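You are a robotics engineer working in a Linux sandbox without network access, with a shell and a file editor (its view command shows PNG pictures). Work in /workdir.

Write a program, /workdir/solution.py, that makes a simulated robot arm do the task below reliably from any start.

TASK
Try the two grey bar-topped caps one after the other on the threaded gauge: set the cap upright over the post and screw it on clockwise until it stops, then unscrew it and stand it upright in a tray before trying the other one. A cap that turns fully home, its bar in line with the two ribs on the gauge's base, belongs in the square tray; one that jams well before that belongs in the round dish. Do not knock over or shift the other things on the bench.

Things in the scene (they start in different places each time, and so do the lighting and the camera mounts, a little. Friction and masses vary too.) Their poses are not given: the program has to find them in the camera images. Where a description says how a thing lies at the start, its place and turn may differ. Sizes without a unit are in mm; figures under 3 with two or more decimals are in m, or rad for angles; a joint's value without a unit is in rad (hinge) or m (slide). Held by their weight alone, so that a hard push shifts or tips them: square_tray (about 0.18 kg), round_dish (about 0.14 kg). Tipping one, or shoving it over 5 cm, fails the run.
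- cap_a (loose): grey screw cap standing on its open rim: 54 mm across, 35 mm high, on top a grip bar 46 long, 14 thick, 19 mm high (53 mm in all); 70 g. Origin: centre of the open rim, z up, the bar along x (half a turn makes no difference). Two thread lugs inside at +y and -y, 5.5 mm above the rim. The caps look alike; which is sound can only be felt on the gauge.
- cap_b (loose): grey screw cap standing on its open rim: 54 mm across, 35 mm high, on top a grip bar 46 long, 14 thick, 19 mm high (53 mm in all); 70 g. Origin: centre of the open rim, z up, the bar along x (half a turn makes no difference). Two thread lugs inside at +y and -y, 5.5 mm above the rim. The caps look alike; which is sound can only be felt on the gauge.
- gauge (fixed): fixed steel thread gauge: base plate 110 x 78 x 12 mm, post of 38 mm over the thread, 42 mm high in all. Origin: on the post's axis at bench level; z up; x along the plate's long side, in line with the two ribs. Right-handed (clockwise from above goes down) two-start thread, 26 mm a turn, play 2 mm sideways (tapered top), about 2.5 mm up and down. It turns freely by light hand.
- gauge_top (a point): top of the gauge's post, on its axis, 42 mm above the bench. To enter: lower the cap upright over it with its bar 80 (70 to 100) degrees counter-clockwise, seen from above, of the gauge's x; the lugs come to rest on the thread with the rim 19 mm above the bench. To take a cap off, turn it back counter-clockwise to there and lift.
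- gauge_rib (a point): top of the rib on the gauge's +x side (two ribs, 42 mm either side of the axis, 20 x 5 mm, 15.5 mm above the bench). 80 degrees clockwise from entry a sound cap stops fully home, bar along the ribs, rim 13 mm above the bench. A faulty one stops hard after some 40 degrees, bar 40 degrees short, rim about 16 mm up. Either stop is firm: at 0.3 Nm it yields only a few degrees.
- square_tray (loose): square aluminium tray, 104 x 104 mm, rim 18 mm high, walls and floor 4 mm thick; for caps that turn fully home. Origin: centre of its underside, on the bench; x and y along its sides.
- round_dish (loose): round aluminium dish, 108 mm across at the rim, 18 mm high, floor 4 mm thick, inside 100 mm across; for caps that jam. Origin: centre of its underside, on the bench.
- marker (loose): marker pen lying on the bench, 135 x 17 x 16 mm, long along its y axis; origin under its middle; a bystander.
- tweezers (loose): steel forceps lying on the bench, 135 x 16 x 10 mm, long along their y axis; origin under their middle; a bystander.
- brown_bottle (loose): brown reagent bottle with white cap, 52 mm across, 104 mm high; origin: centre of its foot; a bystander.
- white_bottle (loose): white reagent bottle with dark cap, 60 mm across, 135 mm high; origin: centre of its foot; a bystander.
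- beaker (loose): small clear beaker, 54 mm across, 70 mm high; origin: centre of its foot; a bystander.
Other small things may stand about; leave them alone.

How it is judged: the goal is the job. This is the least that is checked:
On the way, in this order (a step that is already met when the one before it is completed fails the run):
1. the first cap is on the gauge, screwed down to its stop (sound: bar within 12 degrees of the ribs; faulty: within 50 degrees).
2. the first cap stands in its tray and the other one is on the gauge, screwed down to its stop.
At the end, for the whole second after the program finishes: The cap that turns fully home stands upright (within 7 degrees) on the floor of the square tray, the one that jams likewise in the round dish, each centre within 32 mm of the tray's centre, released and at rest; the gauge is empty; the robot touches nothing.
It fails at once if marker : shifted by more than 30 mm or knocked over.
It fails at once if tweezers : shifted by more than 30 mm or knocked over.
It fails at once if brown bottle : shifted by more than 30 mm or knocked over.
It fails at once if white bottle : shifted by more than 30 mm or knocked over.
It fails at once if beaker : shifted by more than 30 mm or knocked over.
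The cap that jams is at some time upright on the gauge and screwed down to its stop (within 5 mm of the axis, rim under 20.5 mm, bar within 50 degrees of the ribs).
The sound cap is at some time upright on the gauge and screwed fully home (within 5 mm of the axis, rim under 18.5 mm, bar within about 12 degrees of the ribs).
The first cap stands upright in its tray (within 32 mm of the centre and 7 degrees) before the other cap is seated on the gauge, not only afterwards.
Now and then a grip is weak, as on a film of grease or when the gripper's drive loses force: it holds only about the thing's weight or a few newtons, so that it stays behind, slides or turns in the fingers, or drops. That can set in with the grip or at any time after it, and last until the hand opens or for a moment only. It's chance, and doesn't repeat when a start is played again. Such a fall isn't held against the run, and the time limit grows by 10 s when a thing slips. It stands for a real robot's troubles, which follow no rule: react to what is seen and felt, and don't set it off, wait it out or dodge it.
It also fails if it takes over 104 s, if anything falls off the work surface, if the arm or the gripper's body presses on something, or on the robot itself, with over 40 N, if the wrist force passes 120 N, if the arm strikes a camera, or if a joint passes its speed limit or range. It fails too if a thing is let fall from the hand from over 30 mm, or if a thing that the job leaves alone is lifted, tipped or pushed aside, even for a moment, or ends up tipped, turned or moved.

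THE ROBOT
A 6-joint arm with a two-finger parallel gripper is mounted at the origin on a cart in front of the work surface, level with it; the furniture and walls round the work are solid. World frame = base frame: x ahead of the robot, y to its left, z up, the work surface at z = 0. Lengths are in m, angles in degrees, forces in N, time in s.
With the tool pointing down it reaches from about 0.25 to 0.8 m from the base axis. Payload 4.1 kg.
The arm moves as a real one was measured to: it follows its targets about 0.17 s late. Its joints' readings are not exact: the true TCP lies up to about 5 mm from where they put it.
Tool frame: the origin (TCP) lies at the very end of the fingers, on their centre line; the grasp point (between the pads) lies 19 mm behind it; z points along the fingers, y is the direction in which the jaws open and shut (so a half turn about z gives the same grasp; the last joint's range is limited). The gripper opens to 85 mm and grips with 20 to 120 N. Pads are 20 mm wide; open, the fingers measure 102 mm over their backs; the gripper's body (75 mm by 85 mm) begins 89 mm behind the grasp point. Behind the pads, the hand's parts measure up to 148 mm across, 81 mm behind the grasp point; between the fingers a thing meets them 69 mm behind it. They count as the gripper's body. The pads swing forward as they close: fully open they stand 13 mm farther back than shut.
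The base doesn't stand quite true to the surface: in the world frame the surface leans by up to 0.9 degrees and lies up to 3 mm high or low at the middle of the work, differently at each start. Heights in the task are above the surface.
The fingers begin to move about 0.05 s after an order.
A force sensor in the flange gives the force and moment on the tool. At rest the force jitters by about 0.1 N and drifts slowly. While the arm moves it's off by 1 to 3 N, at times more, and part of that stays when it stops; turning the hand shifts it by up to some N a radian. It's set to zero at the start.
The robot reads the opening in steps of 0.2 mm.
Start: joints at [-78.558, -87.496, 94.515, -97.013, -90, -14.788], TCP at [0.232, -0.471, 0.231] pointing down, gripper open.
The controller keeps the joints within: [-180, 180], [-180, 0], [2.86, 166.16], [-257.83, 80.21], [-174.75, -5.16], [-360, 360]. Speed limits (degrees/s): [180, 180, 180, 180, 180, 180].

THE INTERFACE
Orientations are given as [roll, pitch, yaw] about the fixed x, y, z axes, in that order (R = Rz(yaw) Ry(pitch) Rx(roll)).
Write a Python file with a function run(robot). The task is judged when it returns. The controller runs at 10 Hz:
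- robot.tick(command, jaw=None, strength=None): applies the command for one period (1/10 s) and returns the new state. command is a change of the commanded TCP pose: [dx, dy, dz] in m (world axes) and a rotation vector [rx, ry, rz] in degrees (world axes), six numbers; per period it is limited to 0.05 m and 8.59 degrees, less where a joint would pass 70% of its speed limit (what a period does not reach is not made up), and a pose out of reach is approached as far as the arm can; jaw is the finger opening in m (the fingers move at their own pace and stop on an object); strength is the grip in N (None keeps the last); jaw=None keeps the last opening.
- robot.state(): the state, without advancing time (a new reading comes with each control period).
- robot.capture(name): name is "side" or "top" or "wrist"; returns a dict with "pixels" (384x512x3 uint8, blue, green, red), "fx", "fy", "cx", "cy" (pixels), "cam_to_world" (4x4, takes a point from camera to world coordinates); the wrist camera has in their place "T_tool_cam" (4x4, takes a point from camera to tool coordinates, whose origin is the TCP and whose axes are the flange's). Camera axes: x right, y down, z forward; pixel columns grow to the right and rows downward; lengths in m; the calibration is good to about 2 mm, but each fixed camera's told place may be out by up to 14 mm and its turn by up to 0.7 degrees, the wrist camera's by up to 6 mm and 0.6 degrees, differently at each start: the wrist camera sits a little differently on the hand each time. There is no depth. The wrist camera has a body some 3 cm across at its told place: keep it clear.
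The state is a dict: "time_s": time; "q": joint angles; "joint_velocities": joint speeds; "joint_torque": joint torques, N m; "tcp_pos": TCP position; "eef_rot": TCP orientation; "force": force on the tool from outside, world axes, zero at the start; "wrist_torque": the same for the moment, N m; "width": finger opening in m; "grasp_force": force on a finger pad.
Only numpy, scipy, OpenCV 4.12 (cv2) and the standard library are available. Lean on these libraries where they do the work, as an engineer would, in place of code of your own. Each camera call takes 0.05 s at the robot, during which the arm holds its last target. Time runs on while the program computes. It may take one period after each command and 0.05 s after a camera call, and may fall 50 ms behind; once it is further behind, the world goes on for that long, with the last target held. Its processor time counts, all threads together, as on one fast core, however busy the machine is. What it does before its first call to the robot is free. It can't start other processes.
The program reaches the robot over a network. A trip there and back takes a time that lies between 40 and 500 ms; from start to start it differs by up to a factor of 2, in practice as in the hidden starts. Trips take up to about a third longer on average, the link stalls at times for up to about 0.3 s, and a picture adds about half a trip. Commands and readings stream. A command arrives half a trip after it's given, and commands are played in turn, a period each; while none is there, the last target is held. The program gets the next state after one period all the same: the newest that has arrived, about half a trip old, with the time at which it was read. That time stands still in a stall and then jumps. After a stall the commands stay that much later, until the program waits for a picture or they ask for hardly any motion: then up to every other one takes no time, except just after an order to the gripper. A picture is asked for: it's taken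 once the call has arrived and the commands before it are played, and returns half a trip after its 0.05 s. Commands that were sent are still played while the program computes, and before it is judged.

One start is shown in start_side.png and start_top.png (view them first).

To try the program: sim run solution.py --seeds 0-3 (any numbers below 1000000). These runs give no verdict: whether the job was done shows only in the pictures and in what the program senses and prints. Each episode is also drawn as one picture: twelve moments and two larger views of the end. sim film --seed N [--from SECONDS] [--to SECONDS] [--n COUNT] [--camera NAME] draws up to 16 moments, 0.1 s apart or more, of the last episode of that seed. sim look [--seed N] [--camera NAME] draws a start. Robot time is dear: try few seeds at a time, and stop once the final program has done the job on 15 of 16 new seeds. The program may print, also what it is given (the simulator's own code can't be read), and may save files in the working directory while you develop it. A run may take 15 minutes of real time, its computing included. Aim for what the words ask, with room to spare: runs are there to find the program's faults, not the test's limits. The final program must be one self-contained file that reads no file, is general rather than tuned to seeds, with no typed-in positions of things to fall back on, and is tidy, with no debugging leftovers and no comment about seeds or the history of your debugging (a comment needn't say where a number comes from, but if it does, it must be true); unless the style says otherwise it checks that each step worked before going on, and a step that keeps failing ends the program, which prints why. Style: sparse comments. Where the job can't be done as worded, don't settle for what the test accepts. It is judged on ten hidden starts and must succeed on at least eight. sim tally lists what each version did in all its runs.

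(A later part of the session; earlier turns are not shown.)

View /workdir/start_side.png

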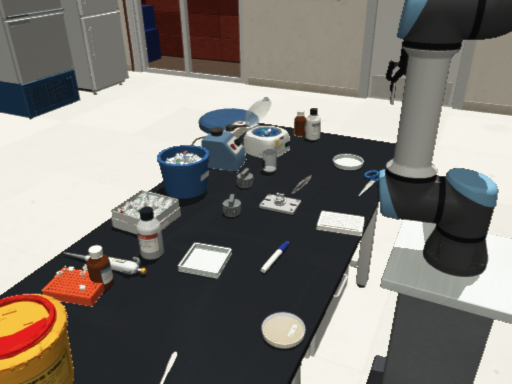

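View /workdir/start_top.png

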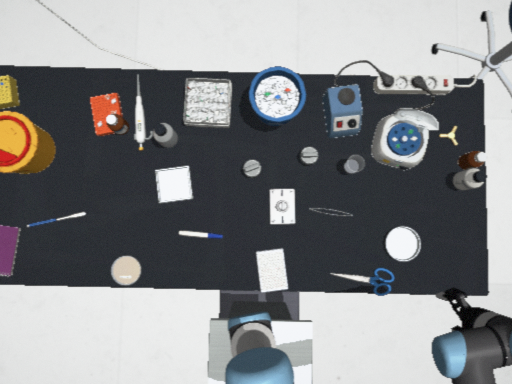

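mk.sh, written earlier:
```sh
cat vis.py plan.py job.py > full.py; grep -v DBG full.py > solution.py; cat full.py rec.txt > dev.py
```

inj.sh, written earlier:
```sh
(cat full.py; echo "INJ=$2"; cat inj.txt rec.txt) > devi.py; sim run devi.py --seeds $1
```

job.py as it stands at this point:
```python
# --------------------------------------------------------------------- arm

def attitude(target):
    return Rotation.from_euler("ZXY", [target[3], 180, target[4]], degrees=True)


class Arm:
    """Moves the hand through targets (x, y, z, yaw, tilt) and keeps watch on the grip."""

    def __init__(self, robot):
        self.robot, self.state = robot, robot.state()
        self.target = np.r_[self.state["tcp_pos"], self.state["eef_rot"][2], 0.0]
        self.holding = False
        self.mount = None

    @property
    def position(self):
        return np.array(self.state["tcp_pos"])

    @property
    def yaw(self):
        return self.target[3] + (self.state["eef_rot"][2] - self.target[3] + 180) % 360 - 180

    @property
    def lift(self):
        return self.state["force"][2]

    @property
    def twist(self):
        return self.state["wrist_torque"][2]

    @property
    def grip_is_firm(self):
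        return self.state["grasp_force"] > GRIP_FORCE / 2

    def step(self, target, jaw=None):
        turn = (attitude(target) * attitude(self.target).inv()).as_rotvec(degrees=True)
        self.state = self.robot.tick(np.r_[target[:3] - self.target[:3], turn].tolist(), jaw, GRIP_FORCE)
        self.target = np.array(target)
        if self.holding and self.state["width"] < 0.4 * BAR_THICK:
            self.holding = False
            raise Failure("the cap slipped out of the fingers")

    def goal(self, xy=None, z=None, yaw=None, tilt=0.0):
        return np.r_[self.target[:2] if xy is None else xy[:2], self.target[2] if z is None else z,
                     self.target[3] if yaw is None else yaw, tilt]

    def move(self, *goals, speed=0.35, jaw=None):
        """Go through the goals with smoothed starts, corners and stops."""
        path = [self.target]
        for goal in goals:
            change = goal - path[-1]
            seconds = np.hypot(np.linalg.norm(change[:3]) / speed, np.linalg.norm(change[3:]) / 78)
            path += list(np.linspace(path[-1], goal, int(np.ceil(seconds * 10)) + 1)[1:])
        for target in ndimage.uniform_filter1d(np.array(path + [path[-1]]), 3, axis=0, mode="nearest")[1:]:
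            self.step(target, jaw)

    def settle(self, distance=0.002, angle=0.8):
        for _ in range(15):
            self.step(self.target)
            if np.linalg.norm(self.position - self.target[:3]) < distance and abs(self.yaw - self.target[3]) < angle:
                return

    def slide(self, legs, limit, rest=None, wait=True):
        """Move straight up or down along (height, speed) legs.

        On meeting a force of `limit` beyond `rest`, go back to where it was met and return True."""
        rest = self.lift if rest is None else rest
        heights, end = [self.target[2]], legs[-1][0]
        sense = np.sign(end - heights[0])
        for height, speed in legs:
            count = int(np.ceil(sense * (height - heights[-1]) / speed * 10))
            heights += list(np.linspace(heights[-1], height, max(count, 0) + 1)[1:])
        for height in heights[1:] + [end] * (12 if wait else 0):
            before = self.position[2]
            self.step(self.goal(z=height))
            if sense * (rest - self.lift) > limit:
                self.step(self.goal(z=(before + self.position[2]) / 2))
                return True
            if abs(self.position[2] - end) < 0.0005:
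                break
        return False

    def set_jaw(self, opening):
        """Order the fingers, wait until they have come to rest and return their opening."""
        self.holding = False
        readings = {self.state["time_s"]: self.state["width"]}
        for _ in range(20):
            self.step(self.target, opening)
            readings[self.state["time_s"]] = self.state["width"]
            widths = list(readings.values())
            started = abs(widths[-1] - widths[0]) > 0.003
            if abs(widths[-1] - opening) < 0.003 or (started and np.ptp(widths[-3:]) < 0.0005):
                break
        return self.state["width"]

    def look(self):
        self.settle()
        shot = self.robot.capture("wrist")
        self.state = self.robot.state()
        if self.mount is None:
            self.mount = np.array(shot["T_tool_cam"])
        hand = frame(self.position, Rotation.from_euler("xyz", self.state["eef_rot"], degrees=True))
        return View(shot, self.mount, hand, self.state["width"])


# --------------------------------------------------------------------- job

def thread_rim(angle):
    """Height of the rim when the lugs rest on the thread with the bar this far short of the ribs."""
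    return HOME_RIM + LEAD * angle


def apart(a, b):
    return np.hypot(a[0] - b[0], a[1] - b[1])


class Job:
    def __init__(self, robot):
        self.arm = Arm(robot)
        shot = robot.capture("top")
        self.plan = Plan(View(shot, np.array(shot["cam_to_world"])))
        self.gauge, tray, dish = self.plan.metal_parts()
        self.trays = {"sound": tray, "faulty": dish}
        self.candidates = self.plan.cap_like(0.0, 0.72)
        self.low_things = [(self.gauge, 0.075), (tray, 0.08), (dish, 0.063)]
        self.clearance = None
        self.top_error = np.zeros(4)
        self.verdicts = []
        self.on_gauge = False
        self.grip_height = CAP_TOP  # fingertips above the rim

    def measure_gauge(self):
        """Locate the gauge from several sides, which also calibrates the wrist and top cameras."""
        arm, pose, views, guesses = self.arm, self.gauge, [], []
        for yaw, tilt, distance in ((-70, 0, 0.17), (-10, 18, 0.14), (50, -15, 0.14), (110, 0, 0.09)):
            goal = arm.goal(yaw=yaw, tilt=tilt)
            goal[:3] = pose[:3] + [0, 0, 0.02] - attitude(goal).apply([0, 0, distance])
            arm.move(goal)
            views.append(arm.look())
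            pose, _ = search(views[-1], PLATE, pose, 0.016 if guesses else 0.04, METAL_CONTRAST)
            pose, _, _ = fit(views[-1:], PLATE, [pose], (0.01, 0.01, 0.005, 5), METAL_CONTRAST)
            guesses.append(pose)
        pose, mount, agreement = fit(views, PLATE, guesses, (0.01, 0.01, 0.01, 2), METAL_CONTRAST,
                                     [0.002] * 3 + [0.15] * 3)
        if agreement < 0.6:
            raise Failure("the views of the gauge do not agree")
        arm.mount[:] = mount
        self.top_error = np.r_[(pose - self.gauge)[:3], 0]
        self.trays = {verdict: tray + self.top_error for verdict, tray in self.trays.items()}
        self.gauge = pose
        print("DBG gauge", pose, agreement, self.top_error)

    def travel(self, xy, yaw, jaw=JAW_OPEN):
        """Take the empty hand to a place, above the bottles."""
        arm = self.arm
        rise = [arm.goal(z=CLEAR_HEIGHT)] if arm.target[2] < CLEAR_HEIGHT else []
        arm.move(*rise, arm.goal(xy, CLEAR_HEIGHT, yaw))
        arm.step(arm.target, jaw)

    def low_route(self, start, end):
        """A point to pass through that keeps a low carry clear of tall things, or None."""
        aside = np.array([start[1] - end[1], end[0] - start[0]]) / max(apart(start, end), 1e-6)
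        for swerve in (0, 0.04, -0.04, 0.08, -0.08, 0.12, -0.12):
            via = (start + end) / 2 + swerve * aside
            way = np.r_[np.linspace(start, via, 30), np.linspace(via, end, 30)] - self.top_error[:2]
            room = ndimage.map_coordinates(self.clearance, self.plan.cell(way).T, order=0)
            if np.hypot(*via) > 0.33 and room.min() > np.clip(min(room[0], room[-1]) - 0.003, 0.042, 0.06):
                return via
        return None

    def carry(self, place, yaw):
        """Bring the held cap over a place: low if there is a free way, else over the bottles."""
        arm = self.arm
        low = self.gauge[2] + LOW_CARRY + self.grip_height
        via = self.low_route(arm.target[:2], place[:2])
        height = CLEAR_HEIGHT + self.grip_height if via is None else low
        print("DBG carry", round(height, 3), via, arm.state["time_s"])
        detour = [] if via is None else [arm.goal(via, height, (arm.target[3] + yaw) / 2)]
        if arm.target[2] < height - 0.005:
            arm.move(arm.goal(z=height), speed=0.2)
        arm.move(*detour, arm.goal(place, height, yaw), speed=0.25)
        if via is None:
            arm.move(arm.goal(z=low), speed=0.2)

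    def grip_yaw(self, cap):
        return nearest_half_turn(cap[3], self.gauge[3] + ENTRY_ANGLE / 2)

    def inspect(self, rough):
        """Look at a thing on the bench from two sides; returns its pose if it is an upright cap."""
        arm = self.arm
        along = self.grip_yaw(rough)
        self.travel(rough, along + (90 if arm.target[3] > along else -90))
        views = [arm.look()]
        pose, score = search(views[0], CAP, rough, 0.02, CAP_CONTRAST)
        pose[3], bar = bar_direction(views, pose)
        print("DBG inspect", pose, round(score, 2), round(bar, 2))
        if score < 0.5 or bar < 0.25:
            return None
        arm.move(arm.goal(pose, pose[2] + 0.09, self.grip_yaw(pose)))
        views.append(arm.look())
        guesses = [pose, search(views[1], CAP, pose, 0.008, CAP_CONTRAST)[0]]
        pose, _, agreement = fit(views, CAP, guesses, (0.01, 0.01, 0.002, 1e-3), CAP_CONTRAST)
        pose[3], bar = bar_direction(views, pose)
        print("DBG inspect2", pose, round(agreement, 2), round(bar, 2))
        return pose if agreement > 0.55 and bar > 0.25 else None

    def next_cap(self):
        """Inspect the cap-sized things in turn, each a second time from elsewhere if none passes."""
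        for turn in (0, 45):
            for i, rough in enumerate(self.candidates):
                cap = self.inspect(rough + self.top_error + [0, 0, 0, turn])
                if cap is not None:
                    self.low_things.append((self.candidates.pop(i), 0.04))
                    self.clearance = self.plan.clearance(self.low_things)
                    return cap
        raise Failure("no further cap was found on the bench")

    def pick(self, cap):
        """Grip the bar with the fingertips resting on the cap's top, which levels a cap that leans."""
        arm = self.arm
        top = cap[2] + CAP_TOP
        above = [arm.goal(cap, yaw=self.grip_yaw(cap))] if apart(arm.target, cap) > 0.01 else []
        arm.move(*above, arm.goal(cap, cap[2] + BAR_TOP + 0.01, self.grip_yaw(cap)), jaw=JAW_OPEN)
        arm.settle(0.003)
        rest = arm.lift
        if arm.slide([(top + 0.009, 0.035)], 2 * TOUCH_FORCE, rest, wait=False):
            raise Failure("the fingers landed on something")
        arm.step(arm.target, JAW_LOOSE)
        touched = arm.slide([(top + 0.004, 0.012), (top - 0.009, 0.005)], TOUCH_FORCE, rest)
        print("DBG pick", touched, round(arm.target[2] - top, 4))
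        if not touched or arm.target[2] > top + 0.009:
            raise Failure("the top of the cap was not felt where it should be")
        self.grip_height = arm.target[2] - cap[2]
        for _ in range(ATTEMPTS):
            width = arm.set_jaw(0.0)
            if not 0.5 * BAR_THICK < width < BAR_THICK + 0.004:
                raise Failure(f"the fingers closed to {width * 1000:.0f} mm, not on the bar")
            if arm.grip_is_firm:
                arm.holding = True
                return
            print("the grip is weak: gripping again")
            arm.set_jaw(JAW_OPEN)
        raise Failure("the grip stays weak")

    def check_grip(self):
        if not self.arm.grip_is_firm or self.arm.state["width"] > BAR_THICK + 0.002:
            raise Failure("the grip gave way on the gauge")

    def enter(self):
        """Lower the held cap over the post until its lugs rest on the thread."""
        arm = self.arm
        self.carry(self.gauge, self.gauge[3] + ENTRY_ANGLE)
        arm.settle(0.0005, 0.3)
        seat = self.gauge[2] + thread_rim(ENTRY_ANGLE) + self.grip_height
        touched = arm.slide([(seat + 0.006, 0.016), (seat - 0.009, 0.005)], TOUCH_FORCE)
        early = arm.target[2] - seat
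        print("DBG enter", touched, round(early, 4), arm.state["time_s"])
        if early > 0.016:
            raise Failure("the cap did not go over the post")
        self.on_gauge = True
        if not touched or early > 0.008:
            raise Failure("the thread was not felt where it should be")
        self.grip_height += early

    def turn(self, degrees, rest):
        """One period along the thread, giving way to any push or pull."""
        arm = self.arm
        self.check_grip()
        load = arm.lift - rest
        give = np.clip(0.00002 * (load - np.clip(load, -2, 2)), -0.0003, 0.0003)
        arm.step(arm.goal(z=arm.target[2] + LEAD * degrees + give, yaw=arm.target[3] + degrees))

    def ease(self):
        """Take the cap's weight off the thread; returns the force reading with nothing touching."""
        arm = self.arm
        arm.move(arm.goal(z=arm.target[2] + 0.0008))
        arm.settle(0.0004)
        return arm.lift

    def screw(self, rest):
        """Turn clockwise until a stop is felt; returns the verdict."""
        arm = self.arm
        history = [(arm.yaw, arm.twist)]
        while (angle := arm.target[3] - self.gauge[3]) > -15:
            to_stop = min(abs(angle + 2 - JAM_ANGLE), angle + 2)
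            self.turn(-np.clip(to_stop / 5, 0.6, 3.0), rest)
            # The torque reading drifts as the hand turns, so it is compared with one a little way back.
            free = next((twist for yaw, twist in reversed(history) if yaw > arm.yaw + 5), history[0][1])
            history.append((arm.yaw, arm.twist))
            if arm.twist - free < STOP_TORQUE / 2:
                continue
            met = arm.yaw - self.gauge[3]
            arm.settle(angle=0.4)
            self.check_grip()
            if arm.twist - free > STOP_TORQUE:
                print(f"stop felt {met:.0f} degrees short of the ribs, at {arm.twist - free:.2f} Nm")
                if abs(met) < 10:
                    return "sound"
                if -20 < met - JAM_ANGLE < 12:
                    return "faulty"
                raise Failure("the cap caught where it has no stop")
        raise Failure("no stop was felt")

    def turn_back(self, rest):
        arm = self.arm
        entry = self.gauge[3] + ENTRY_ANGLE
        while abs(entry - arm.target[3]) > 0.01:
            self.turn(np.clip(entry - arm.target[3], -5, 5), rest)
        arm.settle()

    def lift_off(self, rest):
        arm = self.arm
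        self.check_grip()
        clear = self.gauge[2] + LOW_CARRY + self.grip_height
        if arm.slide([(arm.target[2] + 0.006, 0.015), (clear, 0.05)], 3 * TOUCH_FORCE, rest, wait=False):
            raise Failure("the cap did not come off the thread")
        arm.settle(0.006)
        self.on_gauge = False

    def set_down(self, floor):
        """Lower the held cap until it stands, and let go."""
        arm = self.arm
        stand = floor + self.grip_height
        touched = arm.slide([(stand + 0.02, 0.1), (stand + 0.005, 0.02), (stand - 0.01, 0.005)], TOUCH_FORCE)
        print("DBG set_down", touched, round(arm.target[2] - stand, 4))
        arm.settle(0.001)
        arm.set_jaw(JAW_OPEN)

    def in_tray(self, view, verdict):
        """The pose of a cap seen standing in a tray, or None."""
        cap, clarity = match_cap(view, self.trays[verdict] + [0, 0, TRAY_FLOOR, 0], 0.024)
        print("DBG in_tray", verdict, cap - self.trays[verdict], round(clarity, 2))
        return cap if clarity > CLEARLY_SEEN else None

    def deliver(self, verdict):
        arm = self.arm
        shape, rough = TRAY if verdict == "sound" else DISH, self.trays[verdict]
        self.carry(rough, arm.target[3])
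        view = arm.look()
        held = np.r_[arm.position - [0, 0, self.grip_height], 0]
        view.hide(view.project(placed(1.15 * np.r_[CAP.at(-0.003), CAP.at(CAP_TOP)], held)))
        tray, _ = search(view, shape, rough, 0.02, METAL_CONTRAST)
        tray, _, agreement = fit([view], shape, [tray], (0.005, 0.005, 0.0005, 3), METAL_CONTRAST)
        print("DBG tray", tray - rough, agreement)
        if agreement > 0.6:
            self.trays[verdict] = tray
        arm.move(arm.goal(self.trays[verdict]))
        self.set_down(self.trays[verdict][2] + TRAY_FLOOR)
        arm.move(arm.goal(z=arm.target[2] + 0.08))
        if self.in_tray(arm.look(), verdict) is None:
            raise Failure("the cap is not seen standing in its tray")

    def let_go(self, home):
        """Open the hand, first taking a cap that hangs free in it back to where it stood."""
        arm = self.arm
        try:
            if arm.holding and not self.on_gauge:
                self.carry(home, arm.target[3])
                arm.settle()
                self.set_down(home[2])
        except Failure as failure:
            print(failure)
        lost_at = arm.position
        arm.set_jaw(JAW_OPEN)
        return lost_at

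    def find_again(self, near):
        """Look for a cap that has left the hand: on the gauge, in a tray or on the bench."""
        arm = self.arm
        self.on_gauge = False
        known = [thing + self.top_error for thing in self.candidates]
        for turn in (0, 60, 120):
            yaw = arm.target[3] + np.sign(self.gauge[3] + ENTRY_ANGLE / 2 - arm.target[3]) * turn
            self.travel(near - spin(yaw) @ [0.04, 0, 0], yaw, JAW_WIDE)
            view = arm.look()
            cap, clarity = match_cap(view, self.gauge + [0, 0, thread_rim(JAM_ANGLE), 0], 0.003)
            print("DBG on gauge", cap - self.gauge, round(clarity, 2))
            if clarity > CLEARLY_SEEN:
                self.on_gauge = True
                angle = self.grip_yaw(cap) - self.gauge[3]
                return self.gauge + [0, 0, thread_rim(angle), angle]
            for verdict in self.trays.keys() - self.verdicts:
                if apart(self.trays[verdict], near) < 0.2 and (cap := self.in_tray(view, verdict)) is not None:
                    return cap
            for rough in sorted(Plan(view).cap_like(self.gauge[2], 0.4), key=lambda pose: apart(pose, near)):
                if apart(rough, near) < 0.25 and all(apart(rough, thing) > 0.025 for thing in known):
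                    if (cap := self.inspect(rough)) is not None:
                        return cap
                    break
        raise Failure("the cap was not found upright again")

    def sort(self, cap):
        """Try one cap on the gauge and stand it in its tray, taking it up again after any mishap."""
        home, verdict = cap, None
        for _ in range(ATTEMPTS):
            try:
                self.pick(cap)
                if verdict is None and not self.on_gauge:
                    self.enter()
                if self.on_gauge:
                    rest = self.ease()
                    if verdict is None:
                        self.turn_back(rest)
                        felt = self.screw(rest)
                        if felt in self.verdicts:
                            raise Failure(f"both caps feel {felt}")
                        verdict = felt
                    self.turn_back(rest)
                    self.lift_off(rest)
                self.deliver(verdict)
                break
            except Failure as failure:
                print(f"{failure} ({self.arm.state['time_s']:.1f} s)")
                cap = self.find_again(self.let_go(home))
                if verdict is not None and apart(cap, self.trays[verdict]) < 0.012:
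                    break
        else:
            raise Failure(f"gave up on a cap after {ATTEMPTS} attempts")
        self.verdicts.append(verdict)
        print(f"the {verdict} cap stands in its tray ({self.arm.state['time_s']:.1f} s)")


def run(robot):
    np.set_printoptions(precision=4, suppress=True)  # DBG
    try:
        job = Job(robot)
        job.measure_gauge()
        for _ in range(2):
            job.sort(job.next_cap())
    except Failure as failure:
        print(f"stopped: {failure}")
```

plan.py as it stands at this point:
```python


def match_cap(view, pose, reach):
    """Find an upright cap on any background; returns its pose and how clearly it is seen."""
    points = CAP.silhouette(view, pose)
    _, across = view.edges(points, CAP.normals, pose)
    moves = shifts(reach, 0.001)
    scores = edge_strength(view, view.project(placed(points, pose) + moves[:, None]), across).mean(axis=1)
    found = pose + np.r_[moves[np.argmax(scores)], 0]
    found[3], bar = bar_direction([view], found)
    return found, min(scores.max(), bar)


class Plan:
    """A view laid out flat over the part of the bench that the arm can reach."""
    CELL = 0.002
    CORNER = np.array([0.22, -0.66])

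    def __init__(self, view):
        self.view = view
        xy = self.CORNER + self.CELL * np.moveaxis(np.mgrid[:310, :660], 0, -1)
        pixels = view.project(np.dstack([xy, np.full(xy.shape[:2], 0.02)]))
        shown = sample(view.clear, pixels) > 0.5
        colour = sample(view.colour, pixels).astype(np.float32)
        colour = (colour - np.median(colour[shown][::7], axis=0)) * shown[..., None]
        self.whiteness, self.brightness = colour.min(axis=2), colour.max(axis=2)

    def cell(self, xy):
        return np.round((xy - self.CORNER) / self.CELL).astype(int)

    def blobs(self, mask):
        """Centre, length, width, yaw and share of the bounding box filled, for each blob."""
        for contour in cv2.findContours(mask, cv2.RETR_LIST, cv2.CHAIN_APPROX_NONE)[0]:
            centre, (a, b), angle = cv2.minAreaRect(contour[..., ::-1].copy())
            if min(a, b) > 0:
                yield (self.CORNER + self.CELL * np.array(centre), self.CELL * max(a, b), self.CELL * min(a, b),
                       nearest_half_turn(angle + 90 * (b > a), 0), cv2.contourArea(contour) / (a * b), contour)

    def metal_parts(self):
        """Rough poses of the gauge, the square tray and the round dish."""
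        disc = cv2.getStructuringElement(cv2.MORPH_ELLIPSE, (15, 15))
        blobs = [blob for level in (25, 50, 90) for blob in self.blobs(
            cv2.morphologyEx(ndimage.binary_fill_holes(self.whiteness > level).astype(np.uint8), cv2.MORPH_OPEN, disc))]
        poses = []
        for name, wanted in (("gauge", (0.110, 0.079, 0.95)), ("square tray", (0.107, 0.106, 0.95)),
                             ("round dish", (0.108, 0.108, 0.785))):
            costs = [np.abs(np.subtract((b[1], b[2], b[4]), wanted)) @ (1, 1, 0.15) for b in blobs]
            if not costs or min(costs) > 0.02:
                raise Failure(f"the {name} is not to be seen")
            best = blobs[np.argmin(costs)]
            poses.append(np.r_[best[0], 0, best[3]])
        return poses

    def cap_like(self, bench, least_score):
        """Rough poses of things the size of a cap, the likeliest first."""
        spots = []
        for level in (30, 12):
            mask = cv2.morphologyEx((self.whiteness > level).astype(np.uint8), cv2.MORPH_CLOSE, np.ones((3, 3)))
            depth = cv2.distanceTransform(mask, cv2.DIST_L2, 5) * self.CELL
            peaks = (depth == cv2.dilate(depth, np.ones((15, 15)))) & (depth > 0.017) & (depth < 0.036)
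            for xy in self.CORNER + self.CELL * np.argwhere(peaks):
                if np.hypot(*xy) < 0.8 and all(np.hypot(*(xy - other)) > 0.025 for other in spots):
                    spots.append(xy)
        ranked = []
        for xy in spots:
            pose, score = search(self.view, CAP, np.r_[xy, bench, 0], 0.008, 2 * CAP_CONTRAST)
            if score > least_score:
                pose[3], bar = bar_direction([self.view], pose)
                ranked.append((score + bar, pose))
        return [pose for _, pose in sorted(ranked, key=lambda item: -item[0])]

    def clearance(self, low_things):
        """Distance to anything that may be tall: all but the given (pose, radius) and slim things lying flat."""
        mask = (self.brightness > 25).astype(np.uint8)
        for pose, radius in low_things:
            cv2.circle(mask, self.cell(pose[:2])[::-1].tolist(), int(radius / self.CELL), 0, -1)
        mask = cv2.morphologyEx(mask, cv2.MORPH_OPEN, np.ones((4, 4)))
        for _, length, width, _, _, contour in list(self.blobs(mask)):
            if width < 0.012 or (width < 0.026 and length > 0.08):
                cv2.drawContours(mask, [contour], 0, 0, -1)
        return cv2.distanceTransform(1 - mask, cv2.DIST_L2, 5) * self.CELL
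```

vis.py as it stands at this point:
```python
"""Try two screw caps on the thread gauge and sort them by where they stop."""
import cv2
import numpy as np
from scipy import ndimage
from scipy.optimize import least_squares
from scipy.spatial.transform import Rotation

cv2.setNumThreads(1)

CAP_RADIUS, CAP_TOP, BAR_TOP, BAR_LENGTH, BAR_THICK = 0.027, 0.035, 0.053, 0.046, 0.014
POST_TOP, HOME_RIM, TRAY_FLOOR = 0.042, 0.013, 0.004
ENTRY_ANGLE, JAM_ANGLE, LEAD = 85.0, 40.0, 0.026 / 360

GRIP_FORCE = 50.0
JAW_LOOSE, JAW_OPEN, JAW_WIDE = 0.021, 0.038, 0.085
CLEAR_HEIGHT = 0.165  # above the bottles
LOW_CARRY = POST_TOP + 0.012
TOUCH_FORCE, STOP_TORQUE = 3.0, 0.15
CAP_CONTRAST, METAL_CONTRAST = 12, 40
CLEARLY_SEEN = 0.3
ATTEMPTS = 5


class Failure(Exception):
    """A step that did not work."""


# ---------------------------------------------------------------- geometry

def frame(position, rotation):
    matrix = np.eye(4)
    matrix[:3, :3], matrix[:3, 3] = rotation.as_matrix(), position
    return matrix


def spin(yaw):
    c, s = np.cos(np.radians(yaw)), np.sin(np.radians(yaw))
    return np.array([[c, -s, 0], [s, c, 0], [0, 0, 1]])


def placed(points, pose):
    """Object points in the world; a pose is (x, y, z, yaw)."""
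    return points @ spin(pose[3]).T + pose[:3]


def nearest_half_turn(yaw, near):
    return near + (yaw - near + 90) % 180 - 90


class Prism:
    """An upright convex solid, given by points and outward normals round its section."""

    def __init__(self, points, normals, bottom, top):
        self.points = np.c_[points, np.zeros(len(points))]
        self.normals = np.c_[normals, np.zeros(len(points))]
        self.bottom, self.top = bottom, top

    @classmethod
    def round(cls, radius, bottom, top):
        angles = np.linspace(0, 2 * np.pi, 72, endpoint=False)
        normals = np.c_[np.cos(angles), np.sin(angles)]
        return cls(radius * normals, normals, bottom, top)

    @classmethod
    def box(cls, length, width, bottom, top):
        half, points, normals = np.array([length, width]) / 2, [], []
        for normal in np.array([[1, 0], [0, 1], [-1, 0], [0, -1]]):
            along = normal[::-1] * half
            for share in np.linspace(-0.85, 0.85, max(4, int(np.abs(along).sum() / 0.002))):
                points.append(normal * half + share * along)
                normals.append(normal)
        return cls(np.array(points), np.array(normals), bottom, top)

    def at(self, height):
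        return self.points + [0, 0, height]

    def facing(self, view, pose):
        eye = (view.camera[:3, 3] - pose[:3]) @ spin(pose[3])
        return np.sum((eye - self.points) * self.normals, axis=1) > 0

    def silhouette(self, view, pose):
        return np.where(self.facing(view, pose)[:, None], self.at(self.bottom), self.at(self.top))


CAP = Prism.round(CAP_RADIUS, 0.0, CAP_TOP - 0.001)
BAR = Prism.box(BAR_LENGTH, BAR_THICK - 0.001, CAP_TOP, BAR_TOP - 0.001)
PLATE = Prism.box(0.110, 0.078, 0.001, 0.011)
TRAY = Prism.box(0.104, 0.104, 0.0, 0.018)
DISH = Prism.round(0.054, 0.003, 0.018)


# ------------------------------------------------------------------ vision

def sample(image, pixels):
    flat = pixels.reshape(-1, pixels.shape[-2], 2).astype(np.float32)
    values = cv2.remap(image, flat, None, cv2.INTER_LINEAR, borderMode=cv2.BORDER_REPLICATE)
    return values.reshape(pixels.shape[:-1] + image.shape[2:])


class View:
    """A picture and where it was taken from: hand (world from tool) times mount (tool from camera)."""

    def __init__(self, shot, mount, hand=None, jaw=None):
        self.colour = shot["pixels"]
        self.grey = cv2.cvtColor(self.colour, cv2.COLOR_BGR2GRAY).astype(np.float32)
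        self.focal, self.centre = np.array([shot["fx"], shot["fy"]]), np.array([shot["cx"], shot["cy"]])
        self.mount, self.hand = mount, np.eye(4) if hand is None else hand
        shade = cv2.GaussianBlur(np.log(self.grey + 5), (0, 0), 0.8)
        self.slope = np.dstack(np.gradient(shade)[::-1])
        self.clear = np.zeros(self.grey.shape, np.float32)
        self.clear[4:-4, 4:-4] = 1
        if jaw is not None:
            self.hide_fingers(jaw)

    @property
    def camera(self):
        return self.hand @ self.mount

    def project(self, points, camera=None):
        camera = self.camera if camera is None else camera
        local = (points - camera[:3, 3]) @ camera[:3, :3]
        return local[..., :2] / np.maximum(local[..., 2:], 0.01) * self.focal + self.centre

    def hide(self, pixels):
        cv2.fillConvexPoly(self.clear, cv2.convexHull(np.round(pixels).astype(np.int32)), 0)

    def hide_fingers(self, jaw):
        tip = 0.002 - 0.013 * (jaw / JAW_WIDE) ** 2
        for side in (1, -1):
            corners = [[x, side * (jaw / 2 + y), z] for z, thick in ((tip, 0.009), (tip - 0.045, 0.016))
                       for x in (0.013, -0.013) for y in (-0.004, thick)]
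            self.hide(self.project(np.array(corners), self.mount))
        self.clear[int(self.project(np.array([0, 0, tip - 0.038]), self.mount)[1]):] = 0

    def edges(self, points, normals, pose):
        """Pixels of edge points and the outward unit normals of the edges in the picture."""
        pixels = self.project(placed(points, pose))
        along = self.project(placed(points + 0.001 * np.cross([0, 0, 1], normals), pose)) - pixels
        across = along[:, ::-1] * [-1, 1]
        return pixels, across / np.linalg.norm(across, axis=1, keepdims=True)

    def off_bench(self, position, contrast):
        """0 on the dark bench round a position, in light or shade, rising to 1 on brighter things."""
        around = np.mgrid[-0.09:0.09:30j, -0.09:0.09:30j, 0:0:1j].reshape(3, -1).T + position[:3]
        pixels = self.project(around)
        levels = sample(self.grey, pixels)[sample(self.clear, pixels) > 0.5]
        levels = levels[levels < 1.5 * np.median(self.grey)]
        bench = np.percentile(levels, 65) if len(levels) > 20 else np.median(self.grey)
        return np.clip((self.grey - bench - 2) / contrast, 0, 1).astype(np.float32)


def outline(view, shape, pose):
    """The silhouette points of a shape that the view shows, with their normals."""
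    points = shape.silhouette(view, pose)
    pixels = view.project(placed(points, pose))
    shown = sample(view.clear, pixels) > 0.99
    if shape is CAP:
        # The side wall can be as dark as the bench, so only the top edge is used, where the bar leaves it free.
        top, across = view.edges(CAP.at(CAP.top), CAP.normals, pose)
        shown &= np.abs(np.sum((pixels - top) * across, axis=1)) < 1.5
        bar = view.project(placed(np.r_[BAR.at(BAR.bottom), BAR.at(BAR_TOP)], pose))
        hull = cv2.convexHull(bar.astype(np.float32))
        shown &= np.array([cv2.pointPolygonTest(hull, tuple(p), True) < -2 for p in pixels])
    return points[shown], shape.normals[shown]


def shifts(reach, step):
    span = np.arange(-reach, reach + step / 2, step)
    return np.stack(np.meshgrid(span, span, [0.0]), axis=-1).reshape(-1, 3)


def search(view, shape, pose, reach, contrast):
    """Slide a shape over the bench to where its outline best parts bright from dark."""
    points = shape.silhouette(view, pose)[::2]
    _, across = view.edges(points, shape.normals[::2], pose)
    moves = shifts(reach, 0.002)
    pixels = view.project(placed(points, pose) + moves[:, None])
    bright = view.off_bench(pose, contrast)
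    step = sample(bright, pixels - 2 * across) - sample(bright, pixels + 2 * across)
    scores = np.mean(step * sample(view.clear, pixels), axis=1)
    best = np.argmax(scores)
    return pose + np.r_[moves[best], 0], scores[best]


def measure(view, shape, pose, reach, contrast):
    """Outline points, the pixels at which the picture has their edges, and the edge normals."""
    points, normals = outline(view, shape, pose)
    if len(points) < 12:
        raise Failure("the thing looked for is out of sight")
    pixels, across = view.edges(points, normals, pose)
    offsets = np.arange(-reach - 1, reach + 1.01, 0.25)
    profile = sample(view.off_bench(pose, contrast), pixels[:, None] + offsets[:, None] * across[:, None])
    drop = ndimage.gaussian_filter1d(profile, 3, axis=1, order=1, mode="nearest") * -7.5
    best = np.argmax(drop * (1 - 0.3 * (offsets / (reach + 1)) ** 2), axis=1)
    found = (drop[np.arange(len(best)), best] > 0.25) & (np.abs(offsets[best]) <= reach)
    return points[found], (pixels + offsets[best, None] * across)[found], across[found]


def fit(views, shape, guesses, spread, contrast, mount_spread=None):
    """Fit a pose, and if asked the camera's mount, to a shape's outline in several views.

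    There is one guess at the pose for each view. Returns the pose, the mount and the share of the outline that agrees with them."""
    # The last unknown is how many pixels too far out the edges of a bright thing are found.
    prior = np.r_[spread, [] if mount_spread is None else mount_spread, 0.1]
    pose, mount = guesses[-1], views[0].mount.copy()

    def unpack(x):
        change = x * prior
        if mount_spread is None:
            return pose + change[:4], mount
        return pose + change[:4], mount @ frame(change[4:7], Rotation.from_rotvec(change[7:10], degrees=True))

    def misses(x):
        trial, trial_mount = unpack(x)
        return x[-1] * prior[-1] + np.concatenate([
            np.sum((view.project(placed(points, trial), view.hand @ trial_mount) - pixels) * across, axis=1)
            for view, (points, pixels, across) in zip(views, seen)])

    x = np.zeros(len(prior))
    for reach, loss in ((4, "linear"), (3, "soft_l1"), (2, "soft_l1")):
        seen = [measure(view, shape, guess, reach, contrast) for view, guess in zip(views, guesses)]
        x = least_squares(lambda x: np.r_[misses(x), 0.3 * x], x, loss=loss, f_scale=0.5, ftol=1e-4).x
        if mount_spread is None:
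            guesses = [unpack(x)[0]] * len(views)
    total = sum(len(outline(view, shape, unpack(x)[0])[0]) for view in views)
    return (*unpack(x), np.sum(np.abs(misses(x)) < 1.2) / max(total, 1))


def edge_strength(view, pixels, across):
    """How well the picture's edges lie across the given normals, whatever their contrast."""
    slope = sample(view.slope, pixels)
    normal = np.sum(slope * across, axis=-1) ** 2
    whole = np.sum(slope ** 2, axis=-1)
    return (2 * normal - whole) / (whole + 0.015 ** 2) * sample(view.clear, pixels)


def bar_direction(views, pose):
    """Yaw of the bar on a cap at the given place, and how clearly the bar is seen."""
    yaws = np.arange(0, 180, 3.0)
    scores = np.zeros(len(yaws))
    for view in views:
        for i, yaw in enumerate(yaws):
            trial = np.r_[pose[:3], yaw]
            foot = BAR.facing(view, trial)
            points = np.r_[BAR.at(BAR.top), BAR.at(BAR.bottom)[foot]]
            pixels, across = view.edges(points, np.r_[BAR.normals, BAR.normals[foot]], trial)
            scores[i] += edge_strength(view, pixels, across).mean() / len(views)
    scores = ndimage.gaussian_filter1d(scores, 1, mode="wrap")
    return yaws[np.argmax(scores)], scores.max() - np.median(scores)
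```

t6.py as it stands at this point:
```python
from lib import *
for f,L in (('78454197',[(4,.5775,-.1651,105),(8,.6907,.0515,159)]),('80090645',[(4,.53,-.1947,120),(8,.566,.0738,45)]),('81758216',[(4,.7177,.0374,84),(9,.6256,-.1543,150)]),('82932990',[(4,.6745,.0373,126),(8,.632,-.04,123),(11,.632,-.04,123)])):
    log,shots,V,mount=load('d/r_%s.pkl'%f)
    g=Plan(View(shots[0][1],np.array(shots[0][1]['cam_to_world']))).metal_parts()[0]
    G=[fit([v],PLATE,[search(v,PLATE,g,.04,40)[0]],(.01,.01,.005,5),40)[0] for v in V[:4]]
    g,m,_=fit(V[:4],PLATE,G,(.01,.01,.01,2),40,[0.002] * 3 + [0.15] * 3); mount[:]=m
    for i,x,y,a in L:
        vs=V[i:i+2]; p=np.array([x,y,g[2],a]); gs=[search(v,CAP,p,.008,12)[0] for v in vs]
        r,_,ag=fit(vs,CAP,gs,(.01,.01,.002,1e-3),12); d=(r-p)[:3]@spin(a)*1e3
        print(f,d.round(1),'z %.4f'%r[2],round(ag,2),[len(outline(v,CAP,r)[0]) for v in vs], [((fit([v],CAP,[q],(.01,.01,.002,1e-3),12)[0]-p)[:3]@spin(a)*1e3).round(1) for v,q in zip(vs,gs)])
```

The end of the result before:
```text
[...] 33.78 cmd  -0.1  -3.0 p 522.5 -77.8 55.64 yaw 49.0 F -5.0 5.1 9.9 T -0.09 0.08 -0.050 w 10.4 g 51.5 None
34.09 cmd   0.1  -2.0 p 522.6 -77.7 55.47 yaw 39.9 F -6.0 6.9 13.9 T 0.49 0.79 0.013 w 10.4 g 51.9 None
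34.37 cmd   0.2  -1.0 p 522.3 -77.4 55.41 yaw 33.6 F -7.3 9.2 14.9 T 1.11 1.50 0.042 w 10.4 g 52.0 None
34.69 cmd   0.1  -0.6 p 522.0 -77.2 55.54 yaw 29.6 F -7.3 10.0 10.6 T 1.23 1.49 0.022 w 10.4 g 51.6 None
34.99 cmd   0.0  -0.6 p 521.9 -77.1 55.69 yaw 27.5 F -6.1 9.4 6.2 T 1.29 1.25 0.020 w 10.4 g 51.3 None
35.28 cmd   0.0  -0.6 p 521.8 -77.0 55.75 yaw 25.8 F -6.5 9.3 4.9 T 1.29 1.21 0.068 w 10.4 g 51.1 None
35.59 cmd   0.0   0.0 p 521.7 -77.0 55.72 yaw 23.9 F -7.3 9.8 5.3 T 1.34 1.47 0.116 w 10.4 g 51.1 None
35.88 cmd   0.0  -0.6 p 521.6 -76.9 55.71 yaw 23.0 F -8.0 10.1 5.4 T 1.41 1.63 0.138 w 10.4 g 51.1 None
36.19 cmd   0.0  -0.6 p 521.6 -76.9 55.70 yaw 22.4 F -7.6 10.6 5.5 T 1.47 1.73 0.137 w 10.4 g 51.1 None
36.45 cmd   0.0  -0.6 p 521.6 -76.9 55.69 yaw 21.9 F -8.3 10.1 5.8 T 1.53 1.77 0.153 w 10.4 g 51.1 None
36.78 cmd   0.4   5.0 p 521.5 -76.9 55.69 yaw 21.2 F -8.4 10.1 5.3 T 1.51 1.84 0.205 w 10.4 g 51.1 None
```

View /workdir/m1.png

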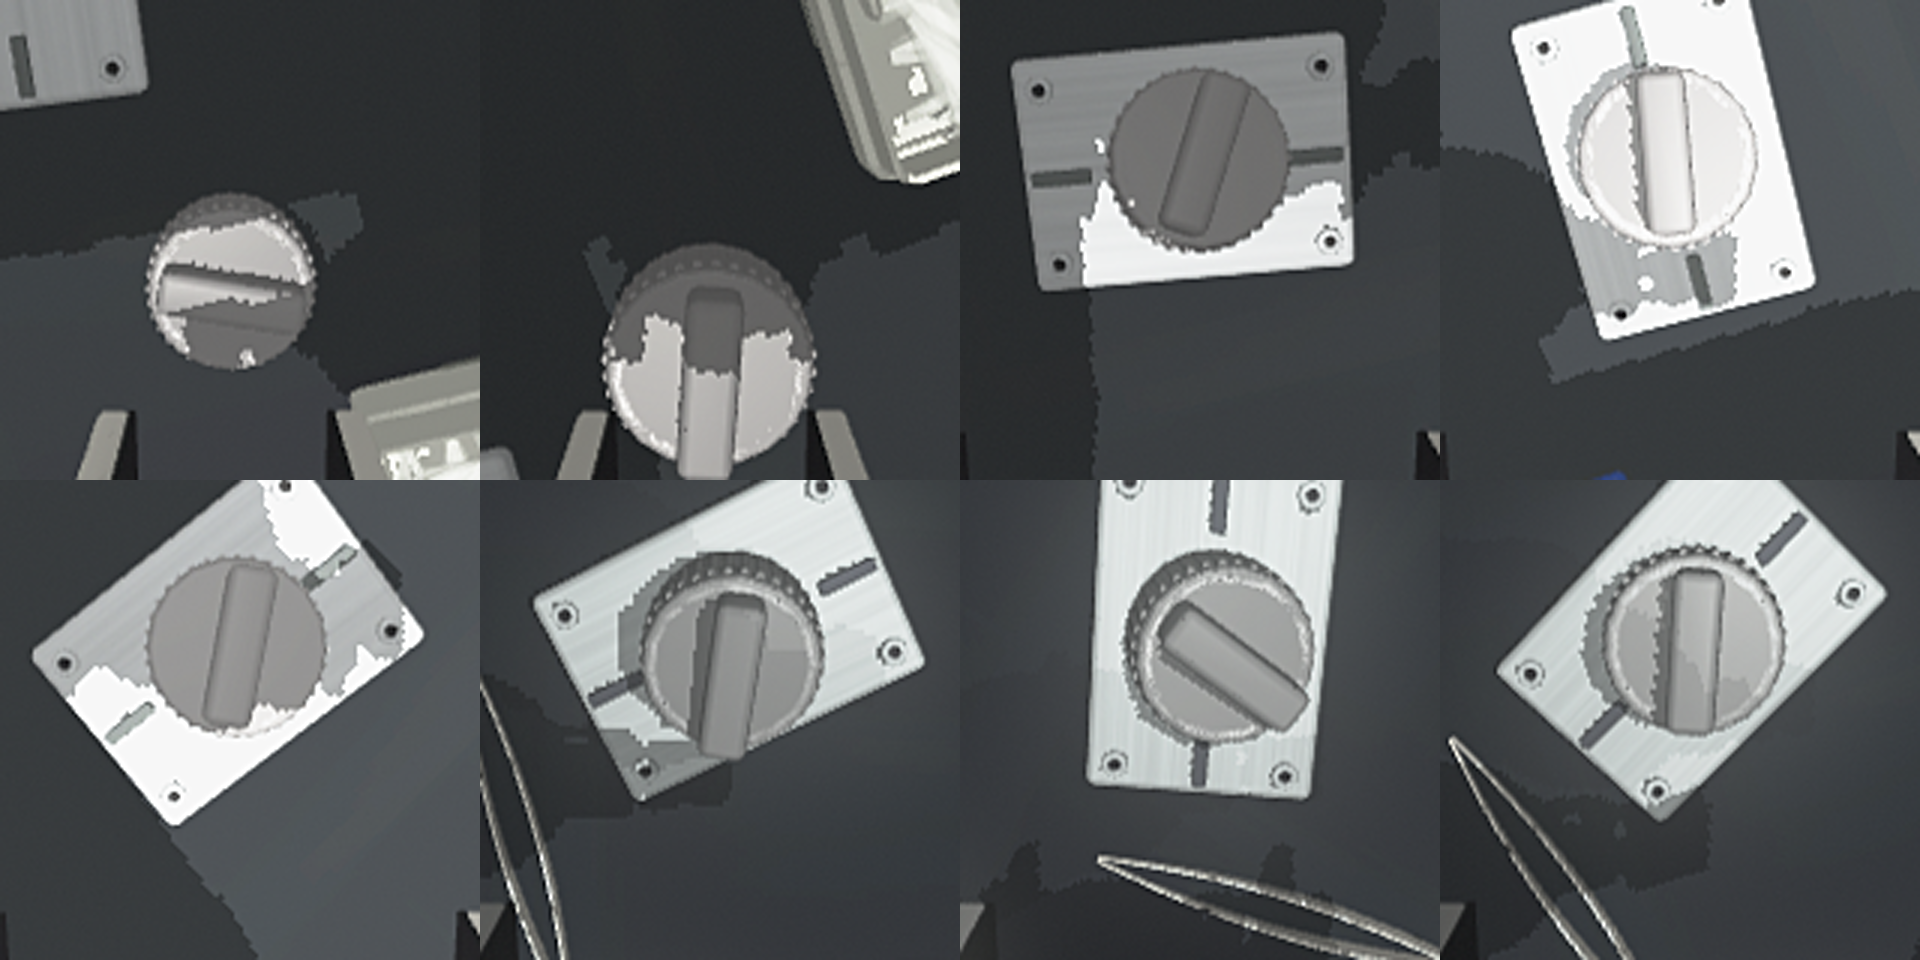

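```bash
cd /workdir; python3 - <<'E'
s=open('job.py').read()
def cut(s,a,b,new):
    i=s.index(a);j=s.index(b,i); return s[:i]+new+s[j:]
s=s.replace("started = abs(widths[-1] - widths[0]) > 0.003","started = abs(widths[0] - opening) - abs(widths[-1] - opening) > 0.002")
s=s.replace("if abs(widths[-1] - opening) < 0.003 or","if abs(widths[-1] - opening) < 0.002 or")
s=s.replace("Grip the bar with the fingertips resting on the cap's top, which levels a cap that leans.","Grip the bar as deep as it goes, with the fingertips resting on the cap's top.")
s=s.replace('''        rest = arm.lift
        if arm.slide([(top + 0.009, 0.035)], 2 * TOUCH_FORCE, rest, wait=False):''','''        arm.tare()
        if arm.slide([(top + 0.009, 0.035)], 2 * TOUCH_FORCE, wait=False):''').replace("0.005)], TOUCH_FORCE, rest)","0.005)], TOUCH_FORCE)")
s=s.replace('''    def lift(self):
        return self.state["force"][2]
''','''    def load(self):
        """Upward force on the hand since it was last tared."""
        return self.state["force"][2] - self.unloaded
''').replace("        self.holding = False\n        self.mount = None","        self.holding = False\n        self.unloaded = 0.0\n        self.mount = None")
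s=s.replace("    def step(self, target, jaw=None):",'''    def tare(self):
        self.unloaded = self.state["force"][2]

    def step(self, target, jaw=None):''')
s=s.replace("limit, rest=None, wait=True","limit, wait=True").replace("        rest = self.lift if rest is None else rest\n","").replace("sense * (rest - self.lift) > limit","-sense * self.load > limit").replace("On meeting a force of `limit` beyond `rest`, go","On meeting a force of `limit`, go")
s=cut(s,"        for _ in range(ATTEMPTS):\n            width","    def enter(",'''        self.grip()

    def grip(self):
        arm = self.arm
        for opening in (JAW_LOOSE, JAW_OPEN, JAW_OPEN):
            width = arm.set_jaw(0.0)
            if not 0.5 * BAR_THICK < width < BAR_THICK + 0.004:
                raise Failure(f"the fingers closed to {width * 1000:.0f} mm, not on the bar")
            if arm.grip_is_firm:
                arm.holding = True
                return
            print("the grip is weak: gripping again")
            arm.set_jaw(opening)
        raise Failure("the grip stays weak")

''')
s=s.replace("        arm.settle(0.0005, 0.3)\n","        arm.settle(0.0005, 0.3)\n        arm.tare()\n")
s=cut(s,"        self.grip_height += early","    def set_down(",'''        self.grip_height += early
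        arm.move(arm.goal(z=arm.target[2] + 0.0008))
        arm.settle(0.0004)
        arm.tare()

    def turn(self, degrees):
        """One period along the thread, giving way to any push or pull."""
        arm = self.arm
        give = np.clip(0.00002 * (arm.load - np.clip(arm.load, -2, 2)), -0.0003, 0.0003)
        arm.step(arm.goal(z=arm.target[2] + LEAD * degrees + give, yaw=arm.target[3] + degrees))

    def screw(self):
        """Turn clockwise, slowly where a stop may be, until one is felt; returns the verdict."""
        arm = self.arm
        history = [(arm.yaw, arm.twist)]
        while (angle := arm.target[3] - self.gauge[3]) > -15:
            to_stop = min(abs(angle + 2 - JAM_ANGLE), angle + 2)
            self.turn(-np.clip(to_stop / 5, 0.6, 3.0))
            # The torque reading drifts as the hand turns, so it is compared with one a little way back.
            free = next((twist for yaw, twist in reversed(history) if yaw > arm.yaw + 5), history[0][1])
            history.append((arm.yaw, arm.twist))
            met = arm.yaw - self.gauge[3]
            if arm.twist - free > STOP_TORQUE / 2:
                arm.settle(angle=0.4)
            elif abs(arm.load) > 3 * TOUCH_FORCE:
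                raise Failure("the cap binds on the thread")
            # A weak grip cannot build up the torque; the bar prises the fingers apart instead.
            prised = arm.state["width"] - BAR_THICK
            if prised > 0.0015:
                met = arm.yaw - self.gauge[3] + np.degrees(prised / PAD_WIDTH)
            elif arm.twist - free < STOP_TORQUE:
                continue
            print(f"stop felt {met:.0f} degrees short of the ribs, at {arm.twist - free:.2f} Nm")
            if abs(met) < 10:
                return "sound"
            if abs(met - JAM_ANGLE) < 10:
                return "faulty"
            raise Failure("the cap caught where it has no stop")
        raise Failure("no stop was felt")

    def take_off(self):
        """Turn the cap back to the entry and lift it clear of the post."""
        arm = self.arm
        entry = self.gauge[3] + ENTRY_ANGLE
        while abs(entry - arm.target[3]) > 0.01:
            self.turn(np.clip(entry - arm.target[3], -5, 5))
        arm.settle()
        if not arm.grip_is_firm:
            print("the grip has weakened: gripping again")
            arm.set_jaw(JAW_LOOSE)
            self.grip()
        clear = self.gauge[2] + LOW_CARRY + self.grip_height
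        if arm.slide([(arm.target[2] + 0.006, 0.015), (clear, 0.05)], 3 * TOUCH_FORCE, wait=False):
            raise Failure("the cap did not come off the thread")
        arm.settle(0.006)
        self.on_gauge = False

''')
s=s.replace("        stand = floor + self.grip_height\n","        stand = floor + self.grip_height\n        arm.tare()\n")
s=cut(s,"    def let_go(","    def find_again(",'''    def recover(self, home):
        """Empty the hand, standing a cap that is still held back on the bench; returns where the cap now is."""
        arm = self.arm
        try:
            if arm.holding:
                if self.on_gauge:
                    self.take_off()
                self.carry(home, arm.target[3])
                arm.settle()
                self.set_down(home[2])
                if (cap := self.inspect(np.r_[home[:3], arm.target[3]])) is not None:
                    return cap
        except Failure as failure:
            print(failure)
        lost_at = arm.position
        arm.set_jaw(JAW_OPEN)
        return self.find_again(lost_at)

''')
s=cut(s,"                if verdict is None and not self.on_gauge:","                self.deliver(verdict)",'''                if verdict is None:
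                    if self.on_gauge:
                        raise Failure("a cap let go on the post leans, so it is set on afresh")
                    self.enter()
                    felt = self.screw()
                    if felt in self.verdicts:
                        raise Failure(f"both caps feel {felt}")
                    verdict = felt
                if self.on_gauge:
                    self.take_off()
''')
s=s.replace("cap = self.find_again(self.let_go(home))","cap = self.recover(home)").replace("< 0.012:","< 0.018:")
s=s.replace('''                    self.clearance = self.plan.clearance(self.low_things)
''','''                    sorted_caps = [(self.trays[verdict] - self.top_error, 0.035) for verdict in self.verdicts]
                    self.clearance = self.plan.clearance(self.low_things, sorted_caps)
''')
s=s.replace("if score < 0.5 or bar < 0.25:","if score < 0.35 or bar < 0.25:")
open('job.py','w').write(s)
s=open('plan.py').read()
s=s.replace("def clearance(self, low_things):","def clearance(self, low_things, tall_things):")
s=s.replace('''"""Distance to anything that may be tall: all but the given (pose, radius) and slim things lying flat."""''','''"""Distance to anything that may be tall; things are (pose, radius), and slim ones are taken to lie flat."""''')
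s=s.replace('''        for pose, radius in low_things:
            cv2.circle(mask, self.cell(pose[:2])[::-1].tolist(), int(radius / self.CELL), 0, -1)
''','''        for tall, things in enumerate((low_things, tall_things)):
            for pose, radius in things:
                cv2.circle(mask, self.cell(pose[:2])[::-1].tolist(), int(radius / self.CELL), tall, -1)
''')
open('plan.py','w').write(s)
s=open('vis.py').read()
s=s.replace("GRIP_FORCE = 50.0","GRIP_FORCE, PAD_WIDTH = 50.0, 0.02")
s=s.replace('''    profile = sample(view.off_bench(pose, contrast), pixels[:, None] + offsets[:, None] * across[:, None])
''','''    profile = sample(view.grey, pixels[:, None] + offsets[:, None] * across[:, None])
    bench = sample(view.grey, pixels + (reach + 2) * across)
    profile = np.clip((profile - bench[:, None] - 2) / contrast, 0, 1)
''')
open('vis.py','w').write(s)
E
sh mk.sh; sed -i "s/('82932990',/('82731612',[(9,.6974,.086,63)]),('82932990',/" t6.py; python3 t6.py
```

```text
78454197 [ 0.3  0.3 -0.7] z 0.0023 0.93 [43, 27] [array([0.4, 2. , 6.1]), array([2.6, 0. , 5.8])]
78454197 [-0.1 -0.1 -0.5] z 0.0025 1.0 [40, 26] [array([-0.7, -1.8,  5.2]), array([-1.3,  0. ,  3.7])]
80090645 [-0.4  0.1 -2.1] z -0.0016 0.98 [41, 23] [array([-0.5, -1.9,  6.2]), array([2.2, 0.3, 5.3])]
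80090645 [-0.1 -0.1  3. ] z 0.0034 0.95 [43, 21] [array([-0. ,  1.4,  8. ]), array([ 1.4, -0.1,  7.2])]
81758216 [0.  0.  1.7] z 0.0010 0.99 [43, 24] [array([-0.2,  1.6,  9.4]), array([2.6, 0.5, 8.5])]
81758216 [ 0.2 -0.5 -0.1] z -0.0007 1.0 [41, 24] [array([ 0.8, -2.3,  8. ]), array([-2.3, -0.7,  7. ])]
82731612 [-0.4 -0.3  0.4] z 0.0041 0.97 [42, 24] [array([-0.8,  1.6,  7.6]), array([ 0.6, -0.4,  4.2])]
82932990 [-0.2  0.1 -0.1] z 0.0051 0.96 [44, 31] [array([-0.5, -0.8,  1.3]), array([-0.6,  0.3,  1.4])]
82932990 [ 0.2  0.2 -1. ] z 0.0042 0.97 [43, 32] [array([ 0.1, -0.7,  3.8]), array([2.3, 0.3, 5.1])]
82932990 [0.7 0.5 0.2] z 0.0054 0.92 [43, 28] [array([ 1.2, -0.6,  3.6]), array([-0.6,  0.8,  3.9])]
```

```bash
cd /workdir; sed -i 's/else mount_spread, 0.1\]/else mount_spread, 0.3]/' vis.py; sh mk.sh; python3 t6.py | cut -c1-50; sh inj.sh 10 "{('screw',1):3}";  sh inj.sh 11 "{('enter',0):34}"
```

```text
78454197 [ 0.3  0.2 -1.1] z 0.0018 0.93 [43, 27] [
78454197 [-0.1 -0.1 -0.9] z 0.0020 0.98 [40, 26] [
80090645 [-0.4  0.1 -2.4] z -0.0018 0.98 [41, 23] 
80090645 [-0.2 -0.2  2.4] z 0.0029 0.97 [43, 21] [
81758216 [ 0.  -0.   1.3] z 0.0007 0.97 [43, 24] [
81758216 [ 0.2 -0.5 -0.5] z -0.0011 1.0 [41, 24] [
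82731612 [-0.5 -0.5 -0.1] z 0.0037 0.97 [42, 25] [
82932990 [-0.3  0.2 -0.2] z 0.0052 0.95 [44, 31] [
82932990 [ 0.2  0.3 -1.7] z 0.0036 0.93 [43, 32] [
82932990 [ 0.7  0.5 -0.3] z 0.0051 0.9 [43, 28] [a
seed 10: stopped at 0.00 s: the program stopped with an error, or used up its computing time (0.0 s)
  peaks (forces smoothed over 0.04 s; joint_speed as a share of its limit): {'wrist_N': 0.0, 'joint_speed': 0.0}
  printed:
    Traceback (most recent call last):
      File "/workdir/devi.py", line 788, in <module>
        for _n in ('enter','lift_off','deliver','set_down','screw'): _wrap(_n)
                                                                     ~~~~~^^^^
      File "/workdir/devi.py", line 782, in _wrap
        f=getattr(Job,name)
    AttributeError: type object 'Job' has no attribute 'lift_off'
1 run
seed 11: stopped at 0.00 s: the program stopped with an error, or used up its computing time (0.0 s)
  peaks (forces smoothed over 0.04 s; joint_speed as a share of its limit): {'wrist_N': 0.0, 'joint_speed': 0.0}
  printed:
    Traceback (most recent call last):
      File "/workdir/devi.py", line 788, in <module>
        for _n in ('enter','lift_off','deliver','set_down','screw'): _wrap(_n)
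                                                                     ~~~~~^^^^
      File "/workdir/devi.py", line 782, in _wrap
        f=getattr(Job,name)
    AttributeError: type object 'Job' has no attribute 'lift_off'
1 run
```

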